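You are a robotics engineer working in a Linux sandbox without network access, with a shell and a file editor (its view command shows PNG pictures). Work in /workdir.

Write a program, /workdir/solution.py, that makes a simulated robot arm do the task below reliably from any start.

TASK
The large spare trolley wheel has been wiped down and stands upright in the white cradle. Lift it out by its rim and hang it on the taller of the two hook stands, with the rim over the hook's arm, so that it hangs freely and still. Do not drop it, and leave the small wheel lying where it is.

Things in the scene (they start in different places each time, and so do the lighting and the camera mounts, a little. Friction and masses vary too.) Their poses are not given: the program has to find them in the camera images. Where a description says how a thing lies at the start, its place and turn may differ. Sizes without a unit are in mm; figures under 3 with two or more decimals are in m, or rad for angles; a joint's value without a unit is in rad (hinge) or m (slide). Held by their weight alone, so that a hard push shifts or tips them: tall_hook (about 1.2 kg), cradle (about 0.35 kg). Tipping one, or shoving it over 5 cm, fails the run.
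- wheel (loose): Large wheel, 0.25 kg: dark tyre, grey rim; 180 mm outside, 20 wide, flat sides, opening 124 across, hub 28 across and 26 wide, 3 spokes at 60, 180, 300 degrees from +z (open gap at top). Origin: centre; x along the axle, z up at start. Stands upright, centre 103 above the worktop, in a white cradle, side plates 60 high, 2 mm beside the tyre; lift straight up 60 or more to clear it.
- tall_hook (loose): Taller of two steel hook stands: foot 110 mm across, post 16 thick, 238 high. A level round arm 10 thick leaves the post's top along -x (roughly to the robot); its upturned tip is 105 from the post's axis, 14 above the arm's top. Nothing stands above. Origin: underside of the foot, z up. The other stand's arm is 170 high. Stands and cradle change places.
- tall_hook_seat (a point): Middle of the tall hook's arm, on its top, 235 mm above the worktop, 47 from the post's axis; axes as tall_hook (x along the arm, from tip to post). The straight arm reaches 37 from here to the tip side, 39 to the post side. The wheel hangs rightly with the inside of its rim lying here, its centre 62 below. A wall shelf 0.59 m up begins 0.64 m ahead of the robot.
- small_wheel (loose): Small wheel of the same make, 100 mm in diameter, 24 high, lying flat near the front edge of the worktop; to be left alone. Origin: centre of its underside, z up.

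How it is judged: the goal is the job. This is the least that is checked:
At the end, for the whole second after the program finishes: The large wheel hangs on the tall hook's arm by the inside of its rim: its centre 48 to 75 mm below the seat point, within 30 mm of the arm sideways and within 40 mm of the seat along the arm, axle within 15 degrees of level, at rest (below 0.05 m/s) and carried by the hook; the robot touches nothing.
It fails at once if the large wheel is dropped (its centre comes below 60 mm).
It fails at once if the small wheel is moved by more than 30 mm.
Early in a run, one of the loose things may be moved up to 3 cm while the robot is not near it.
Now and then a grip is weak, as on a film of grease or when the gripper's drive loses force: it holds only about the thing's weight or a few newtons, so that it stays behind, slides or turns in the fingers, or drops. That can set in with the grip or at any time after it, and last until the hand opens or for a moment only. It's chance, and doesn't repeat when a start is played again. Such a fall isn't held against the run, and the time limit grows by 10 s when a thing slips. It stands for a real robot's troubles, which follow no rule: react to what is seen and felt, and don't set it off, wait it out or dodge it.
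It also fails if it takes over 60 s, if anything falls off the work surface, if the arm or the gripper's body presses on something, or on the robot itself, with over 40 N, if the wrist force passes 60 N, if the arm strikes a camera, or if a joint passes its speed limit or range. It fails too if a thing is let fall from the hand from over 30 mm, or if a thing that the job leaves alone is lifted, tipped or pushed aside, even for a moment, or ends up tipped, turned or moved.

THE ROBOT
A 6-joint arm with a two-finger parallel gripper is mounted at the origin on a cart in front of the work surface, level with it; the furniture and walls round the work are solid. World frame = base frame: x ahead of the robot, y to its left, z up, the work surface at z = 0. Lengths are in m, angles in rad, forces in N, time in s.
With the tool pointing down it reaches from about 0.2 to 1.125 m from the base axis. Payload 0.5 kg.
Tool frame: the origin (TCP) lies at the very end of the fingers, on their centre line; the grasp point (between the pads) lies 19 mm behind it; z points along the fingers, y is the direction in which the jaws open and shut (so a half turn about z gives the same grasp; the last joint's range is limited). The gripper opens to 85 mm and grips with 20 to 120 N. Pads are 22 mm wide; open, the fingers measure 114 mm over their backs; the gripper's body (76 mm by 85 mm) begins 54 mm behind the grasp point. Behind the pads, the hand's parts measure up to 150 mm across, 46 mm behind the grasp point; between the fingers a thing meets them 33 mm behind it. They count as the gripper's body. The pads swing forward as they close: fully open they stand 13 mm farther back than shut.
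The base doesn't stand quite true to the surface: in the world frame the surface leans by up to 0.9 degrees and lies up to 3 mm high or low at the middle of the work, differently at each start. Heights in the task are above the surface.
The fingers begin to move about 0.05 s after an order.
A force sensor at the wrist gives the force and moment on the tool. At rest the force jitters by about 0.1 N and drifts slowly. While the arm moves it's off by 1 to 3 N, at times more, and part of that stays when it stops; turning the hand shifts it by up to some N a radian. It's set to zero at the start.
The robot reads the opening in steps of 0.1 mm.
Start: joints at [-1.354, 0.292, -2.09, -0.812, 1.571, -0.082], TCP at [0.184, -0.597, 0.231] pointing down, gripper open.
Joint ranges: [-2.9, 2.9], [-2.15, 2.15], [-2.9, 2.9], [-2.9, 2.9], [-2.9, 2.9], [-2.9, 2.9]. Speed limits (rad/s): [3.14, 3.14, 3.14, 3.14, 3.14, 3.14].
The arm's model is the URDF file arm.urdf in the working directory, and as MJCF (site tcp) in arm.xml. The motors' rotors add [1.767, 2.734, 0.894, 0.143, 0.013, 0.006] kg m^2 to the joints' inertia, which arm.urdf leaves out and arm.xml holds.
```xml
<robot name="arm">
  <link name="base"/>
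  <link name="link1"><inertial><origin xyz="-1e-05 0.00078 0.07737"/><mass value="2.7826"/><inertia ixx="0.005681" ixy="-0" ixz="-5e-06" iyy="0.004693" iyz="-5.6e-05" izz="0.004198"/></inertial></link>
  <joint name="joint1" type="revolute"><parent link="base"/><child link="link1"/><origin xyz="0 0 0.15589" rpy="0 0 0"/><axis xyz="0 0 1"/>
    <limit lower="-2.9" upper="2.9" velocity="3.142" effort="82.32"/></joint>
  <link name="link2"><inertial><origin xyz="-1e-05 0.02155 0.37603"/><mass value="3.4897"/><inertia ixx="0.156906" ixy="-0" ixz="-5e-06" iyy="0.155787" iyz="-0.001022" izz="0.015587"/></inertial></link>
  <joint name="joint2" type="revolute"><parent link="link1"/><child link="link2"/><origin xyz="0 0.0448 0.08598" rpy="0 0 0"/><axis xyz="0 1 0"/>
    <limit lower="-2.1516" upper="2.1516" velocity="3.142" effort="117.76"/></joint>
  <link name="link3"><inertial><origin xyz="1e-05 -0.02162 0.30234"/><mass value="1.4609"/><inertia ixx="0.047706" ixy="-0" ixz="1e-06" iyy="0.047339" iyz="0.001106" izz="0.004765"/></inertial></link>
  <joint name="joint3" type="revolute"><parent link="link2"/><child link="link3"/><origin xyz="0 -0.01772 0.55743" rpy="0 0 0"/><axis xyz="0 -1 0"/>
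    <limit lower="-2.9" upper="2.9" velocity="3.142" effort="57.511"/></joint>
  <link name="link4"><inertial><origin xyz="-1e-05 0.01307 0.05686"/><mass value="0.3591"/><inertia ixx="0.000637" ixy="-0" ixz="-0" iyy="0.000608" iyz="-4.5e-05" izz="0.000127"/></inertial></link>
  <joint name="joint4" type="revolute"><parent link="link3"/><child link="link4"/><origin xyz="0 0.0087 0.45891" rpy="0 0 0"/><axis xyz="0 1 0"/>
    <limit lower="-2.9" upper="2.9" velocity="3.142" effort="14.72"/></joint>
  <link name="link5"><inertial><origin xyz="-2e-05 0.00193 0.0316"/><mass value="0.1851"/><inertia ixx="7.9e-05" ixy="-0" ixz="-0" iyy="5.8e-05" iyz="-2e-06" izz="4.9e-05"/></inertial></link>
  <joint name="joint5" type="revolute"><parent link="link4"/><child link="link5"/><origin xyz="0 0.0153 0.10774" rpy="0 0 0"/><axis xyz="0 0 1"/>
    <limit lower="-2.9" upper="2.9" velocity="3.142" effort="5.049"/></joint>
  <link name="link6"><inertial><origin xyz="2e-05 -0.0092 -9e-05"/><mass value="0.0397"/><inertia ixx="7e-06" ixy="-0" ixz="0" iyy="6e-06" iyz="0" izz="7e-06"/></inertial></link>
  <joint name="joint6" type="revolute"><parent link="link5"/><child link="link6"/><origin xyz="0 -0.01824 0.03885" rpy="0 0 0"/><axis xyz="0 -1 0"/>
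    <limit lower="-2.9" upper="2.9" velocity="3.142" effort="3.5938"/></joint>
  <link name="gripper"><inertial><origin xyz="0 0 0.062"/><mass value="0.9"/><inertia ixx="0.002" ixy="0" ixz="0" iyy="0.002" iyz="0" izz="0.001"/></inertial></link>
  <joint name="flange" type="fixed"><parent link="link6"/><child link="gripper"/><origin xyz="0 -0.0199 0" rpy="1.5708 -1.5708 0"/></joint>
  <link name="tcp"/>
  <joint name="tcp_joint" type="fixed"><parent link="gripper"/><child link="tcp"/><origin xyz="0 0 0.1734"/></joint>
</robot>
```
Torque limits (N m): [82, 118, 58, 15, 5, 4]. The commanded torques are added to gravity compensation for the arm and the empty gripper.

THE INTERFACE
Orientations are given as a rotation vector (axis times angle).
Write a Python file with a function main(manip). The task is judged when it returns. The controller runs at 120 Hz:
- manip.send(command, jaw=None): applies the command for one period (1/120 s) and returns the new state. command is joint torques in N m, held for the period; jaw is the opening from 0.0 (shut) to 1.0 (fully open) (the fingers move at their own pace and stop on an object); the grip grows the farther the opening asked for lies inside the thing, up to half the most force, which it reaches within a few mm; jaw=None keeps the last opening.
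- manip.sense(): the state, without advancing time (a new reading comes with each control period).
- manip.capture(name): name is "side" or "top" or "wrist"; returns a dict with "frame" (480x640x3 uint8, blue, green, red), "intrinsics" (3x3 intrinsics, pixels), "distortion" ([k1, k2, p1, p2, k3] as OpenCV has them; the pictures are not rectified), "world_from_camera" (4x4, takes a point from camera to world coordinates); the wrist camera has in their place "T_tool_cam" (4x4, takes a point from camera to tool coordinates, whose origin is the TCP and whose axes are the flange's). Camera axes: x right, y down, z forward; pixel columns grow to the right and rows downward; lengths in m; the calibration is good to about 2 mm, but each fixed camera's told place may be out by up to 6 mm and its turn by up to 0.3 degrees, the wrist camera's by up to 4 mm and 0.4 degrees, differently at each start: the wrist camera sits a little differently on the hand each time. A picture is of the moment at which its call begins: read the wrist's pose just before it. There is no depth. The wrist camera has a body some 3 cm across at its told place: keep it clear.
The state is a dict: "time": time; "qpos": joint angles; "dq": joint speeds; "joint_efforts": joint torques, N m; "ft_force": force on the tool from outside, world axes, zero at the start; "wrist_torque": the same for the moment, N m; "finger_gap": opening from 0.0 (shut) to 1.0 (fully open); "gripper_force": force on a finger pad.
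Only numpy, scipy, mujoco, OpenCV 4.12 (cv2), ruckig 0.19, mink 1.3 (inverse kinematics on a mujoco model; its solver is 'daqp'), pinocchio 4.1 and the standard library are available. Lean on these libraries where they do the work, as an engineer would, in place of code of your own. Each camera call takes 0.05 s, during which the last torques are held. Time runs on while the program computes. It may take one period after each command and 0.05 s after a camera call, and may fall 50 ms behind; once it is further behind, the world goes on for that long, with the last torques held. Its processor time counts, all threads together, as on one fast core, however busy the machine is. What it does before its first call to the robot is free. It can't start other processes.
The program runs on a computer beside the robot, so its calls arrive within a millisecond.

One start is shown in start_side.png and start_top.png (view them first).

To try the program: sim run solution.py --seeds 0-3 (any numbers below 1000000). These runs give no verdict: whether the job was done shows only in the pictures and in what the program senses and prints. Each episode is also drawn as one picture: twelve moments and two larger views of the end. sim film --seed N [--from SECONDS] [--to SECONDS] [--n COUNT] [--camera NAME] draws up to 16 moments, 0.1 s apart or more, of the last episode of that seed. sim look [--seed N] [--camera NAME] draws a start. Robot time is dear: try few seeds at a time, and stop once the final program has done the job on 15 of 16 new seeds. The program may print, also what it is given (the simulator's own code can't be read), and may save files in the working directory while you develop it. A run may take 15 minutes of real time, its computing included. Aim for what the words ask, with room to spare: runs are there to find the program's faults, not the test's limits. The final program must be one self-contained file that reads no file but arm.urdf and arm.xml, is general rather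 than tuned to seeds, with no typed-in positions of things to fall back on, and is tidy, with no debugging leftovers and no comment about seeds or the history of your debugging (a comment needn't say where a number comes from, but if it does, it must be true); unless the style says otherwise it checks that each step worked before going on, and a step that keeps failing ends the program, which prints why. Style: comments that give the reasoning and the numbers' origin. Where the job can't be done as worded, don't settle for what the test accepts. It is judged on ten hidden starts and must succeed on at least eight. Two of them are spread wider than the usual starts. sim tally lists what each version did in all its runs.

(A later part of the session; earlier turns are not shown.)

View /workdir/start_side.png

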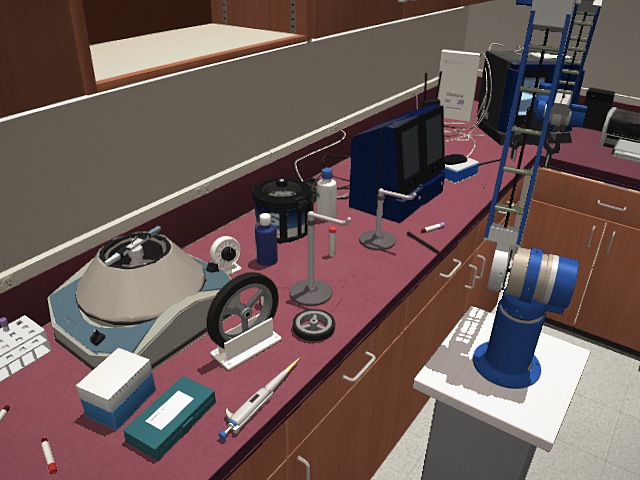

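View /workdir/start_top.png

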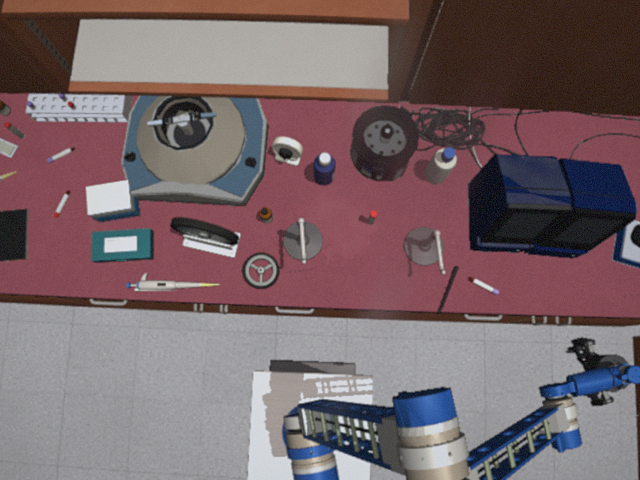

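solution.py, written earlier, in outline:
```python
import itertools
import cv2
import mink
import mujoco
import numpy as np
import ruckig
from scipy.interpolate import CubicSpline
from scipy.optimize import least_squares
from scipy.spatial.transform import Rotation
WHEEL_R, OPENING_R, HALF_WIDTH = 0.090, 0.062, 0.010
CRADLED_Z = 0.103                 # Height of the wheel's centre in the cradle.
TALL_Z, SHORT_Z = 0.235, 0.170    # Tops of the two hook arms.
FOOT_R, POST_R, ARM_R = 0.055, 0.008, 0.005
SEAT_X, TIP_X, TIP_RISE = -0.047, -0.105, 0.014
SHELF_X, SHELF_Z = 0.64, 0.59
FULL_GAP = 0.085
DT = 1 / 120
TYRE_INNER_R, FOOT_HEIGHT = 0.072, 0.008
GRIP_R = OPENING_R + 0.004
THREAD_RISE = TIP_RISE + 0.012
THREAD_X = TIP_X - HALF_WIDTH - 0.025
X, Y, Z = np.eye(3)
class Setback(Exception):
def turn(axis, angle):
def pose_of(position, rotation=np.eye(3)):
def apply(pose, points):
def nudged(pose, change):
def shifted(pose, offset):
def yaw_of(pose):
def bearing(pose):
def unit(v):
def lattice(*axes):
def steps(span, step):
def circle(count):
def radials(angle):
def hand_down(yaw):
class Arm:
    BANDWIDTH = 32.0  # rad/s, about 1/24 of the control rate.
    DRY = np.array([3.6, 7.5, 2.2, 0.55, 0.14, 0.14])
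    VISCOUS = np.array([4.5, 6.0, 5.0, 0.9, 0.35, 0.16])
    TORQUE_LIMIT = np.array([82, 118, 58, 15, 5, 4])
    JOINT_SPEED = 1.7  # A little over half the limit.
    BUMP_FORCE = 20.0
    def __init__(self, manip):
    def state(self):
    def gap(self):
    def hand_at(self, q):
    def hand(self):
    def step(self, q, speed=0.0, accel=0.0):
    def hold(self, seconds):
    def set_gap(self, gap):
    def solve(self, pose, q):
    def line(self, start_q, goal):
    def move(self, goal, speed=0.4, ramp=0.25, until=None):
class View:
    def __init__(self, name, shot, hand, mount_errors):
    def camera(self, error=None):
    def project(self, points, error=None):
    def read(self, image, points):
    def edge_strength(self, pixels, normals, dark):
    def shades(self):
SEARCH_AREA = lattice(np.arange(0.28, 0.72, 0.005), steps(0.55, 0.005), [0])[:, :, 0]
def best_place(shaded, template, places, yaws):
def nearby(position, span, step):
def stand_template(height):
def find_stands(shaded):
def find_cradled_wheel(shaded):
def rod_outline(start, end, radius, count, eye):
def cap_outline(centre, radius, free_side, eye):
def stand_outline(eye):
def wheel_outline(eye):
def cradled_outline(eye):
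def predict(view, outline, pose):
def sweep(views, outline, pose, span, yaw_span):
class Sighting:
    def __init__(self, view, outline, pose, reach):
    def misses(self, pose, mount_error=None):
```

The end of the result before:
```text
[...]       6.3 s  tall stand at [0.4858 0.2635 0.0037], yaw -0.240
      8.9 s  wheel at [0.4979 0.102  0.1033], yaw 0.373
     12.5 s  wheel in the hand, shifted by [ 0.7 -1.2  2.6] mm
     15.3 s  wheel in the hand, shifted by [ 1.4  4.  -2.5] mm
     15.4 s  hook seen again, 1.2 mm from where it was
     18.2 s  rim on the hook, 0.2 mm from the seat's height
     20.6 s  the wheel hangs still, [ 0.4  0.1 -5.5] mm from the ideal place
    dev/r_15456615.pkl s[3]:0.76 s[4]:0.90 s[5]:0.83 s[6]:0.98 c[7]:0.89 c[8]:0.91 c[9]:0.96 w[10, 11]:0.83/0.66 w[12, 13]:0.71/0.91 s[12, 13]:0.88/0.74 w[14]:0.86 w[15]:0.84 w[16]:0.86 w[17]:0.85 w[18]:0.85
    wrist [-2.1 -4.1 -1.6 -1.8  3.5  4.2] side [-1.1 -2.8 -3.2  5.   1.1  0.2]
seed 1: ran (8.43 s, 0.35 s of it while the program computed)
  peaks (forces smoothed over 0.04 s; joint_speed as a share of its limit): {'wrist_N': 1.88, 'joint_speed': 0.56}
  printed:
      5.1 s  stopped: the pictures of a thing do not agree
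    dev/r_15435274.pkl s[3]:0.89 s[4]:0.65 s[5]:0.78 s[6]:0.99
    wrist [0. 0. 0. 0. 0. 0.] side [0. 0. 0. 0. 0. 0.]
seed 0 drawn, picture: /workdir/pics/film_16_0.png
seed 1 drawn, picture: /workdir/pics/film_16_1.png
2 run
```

View /workdir/pics/film_16_0.png

```bash
cd /workdir; cat > dev/rv.py <<'E'
import sys,pickle,numpy as np,cv2;sys.path.insert(0,'.')
import solution as S
np.set_printoptions(precision=4,suppress=True,linewidth=200)
def view(s):
    shot=dict(frame=s['frame'],distortion=s['dist'],intrinsics=np.array([[s['focal'][0],0,s['centre'][0]],[0,s['focal'][1],s['centre'][1]],[0,0,1]]),T_tool_cam=s['mount'],world_from_camera=s['mount'])
    return S.View(s['name'],shot,s['carrier'],s['err'])
def draw(v,o,p):
    im=v.frame.copy()
    for u in S.predict(v,o,p)[1]:cv2.circle(im,tuple(u.round().astype(int)),1,(0,255,0),-1)
    return im
def sheet(ims,n=4):
    ims=ims+[ims[0]*0]*(-len(ims)%n);cv2.imwrite('m.png',np.vstack([np.hstack(ims[i:i+n]) for i in range(0,len(ims),n)]))
if __name__=='__main__':
    log,shots,fits=pickle.load(open(sys.argv[1],'rb'));ims=[]
    for idx,o,p,sh in fits[slice(*map(int,sys.argv[2:4]))]:
        print(idx,o,shots[idx[0]]['t'],p[:3,3],S.yaw_of(p),p[2,:3],np.round(sh,2))
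        ims+=[draw(view(shots[i]),getattr(S,o),p) for i in idx]
    sheet(ims)
E
python dev/rv.py dev/r_15435274.pkl 0 9; python dev/rv.py dev/r_15456615.pkl 4 12
```

View /workdir/m.png

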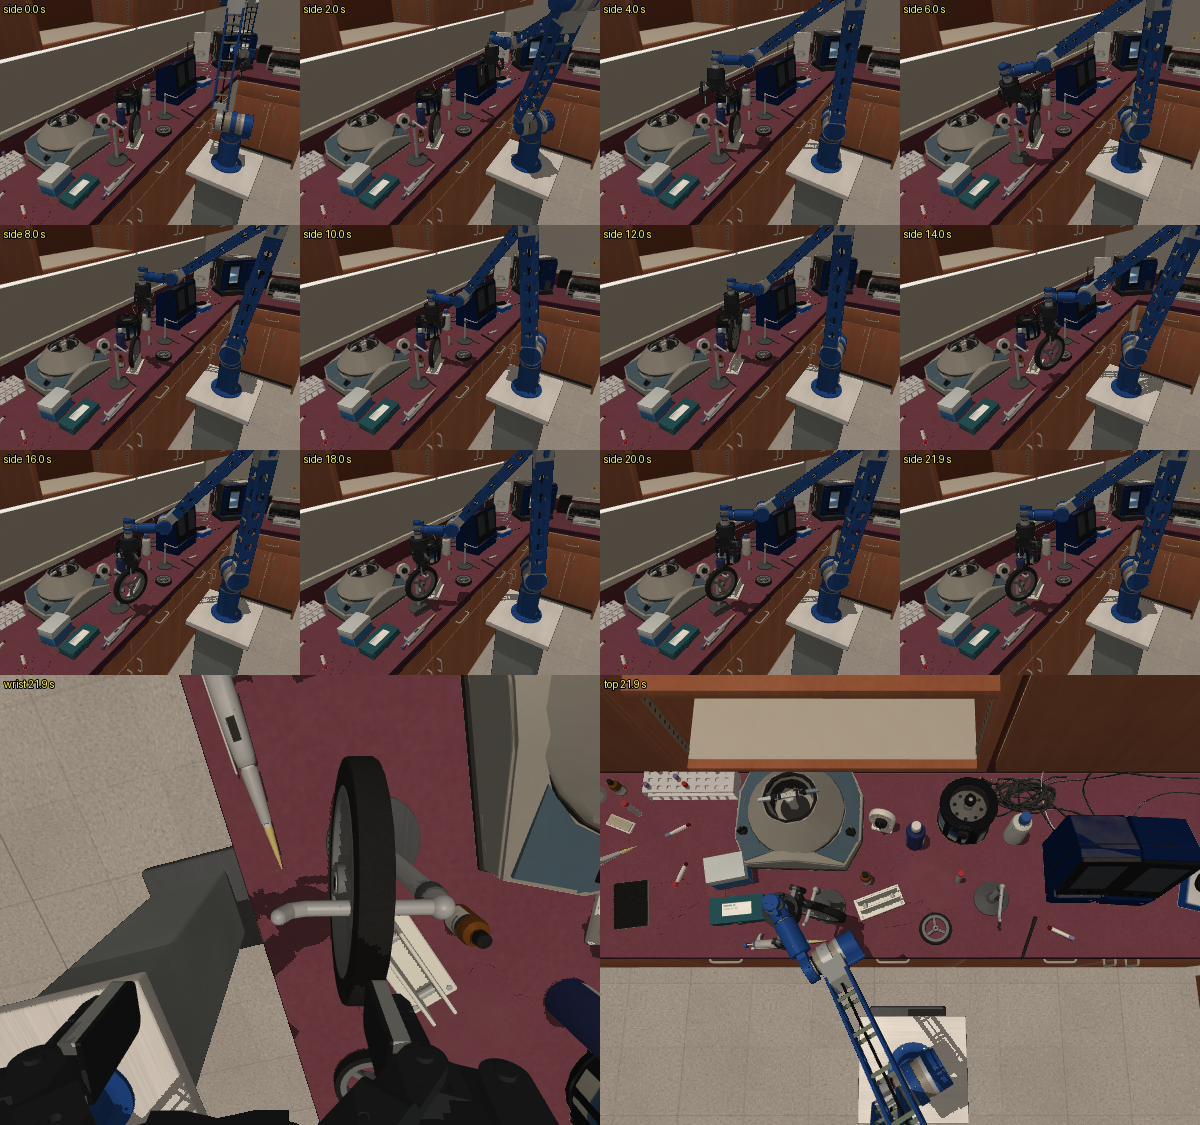

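```text
[3] stand_outline 2.2917 [ 0.424  -0.2397 -0.0023] 0.23286036127687723 [-0.0156 -0.0045  0.9999] [0.89]
[4] stand_outline 3.6083 [ 0.441  -0.2501 -0.0031] 0.22761271089188212 [-0.0054  0.0045  1.    ] [0.65]
[5] stand_outline 4.9833 [ 0.4403 -0.2568 -0.0028] 0.22375508822867987 [-0.0151  0.0102  0.9998] [0.78]
[6] stand_outline 5.0333 [ 0.4428 -0.2587 -0.0018] 0.2418241627013632 [-0.0153  0.0113  0.9998] [0.99]
[7] cradled_outline 7.275 [0.4969 0.1013 0.1024] 0.3736337523594068 [-0.0111 -0.      0.9999] [0.89]
[8] cradled_outline 8.8167 [0.4997 0.1022 0.1021] 0.37567761967941876 [0.0111 0.     0.9999] [0.91]
[9] cradled_outline 8.8667 [0.4998 0.0998 0.1015] 0.3841841929339328 [-0.0016  0.      1.    ] [0.96]
[10, 11] wheel_outline 12.3917 [0.4986 0.1005 0.2172] 0.37679462763609683 [-0.007  -0.0013  1.    ] [0.83 0.66]
[12, 13] wheel_outline 15.1583 [0.3519 0.2992 0.2012] -0.23078847813149564 [0.0018 0.0011 1.    ] [0.71 0.91]
[12, 13] stand_outline 15.1583 [0.4863 0.2636 0.004 ] -0.2443543412784922 [-0.0063  0.0069  1.    ] [0.88 0.74]
[14] wheel_outline 20.1417 [0.4411 0.2728 0.1718] -0.2526199619725233 [-0.0057 -0.      1.    ] [0.86]
[15] wheel_outline 20.2417 [0.4411 0.2728 0.1715] -0.2524248315208746 [-0.0062 -0.      1.    ] [0.84]
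```

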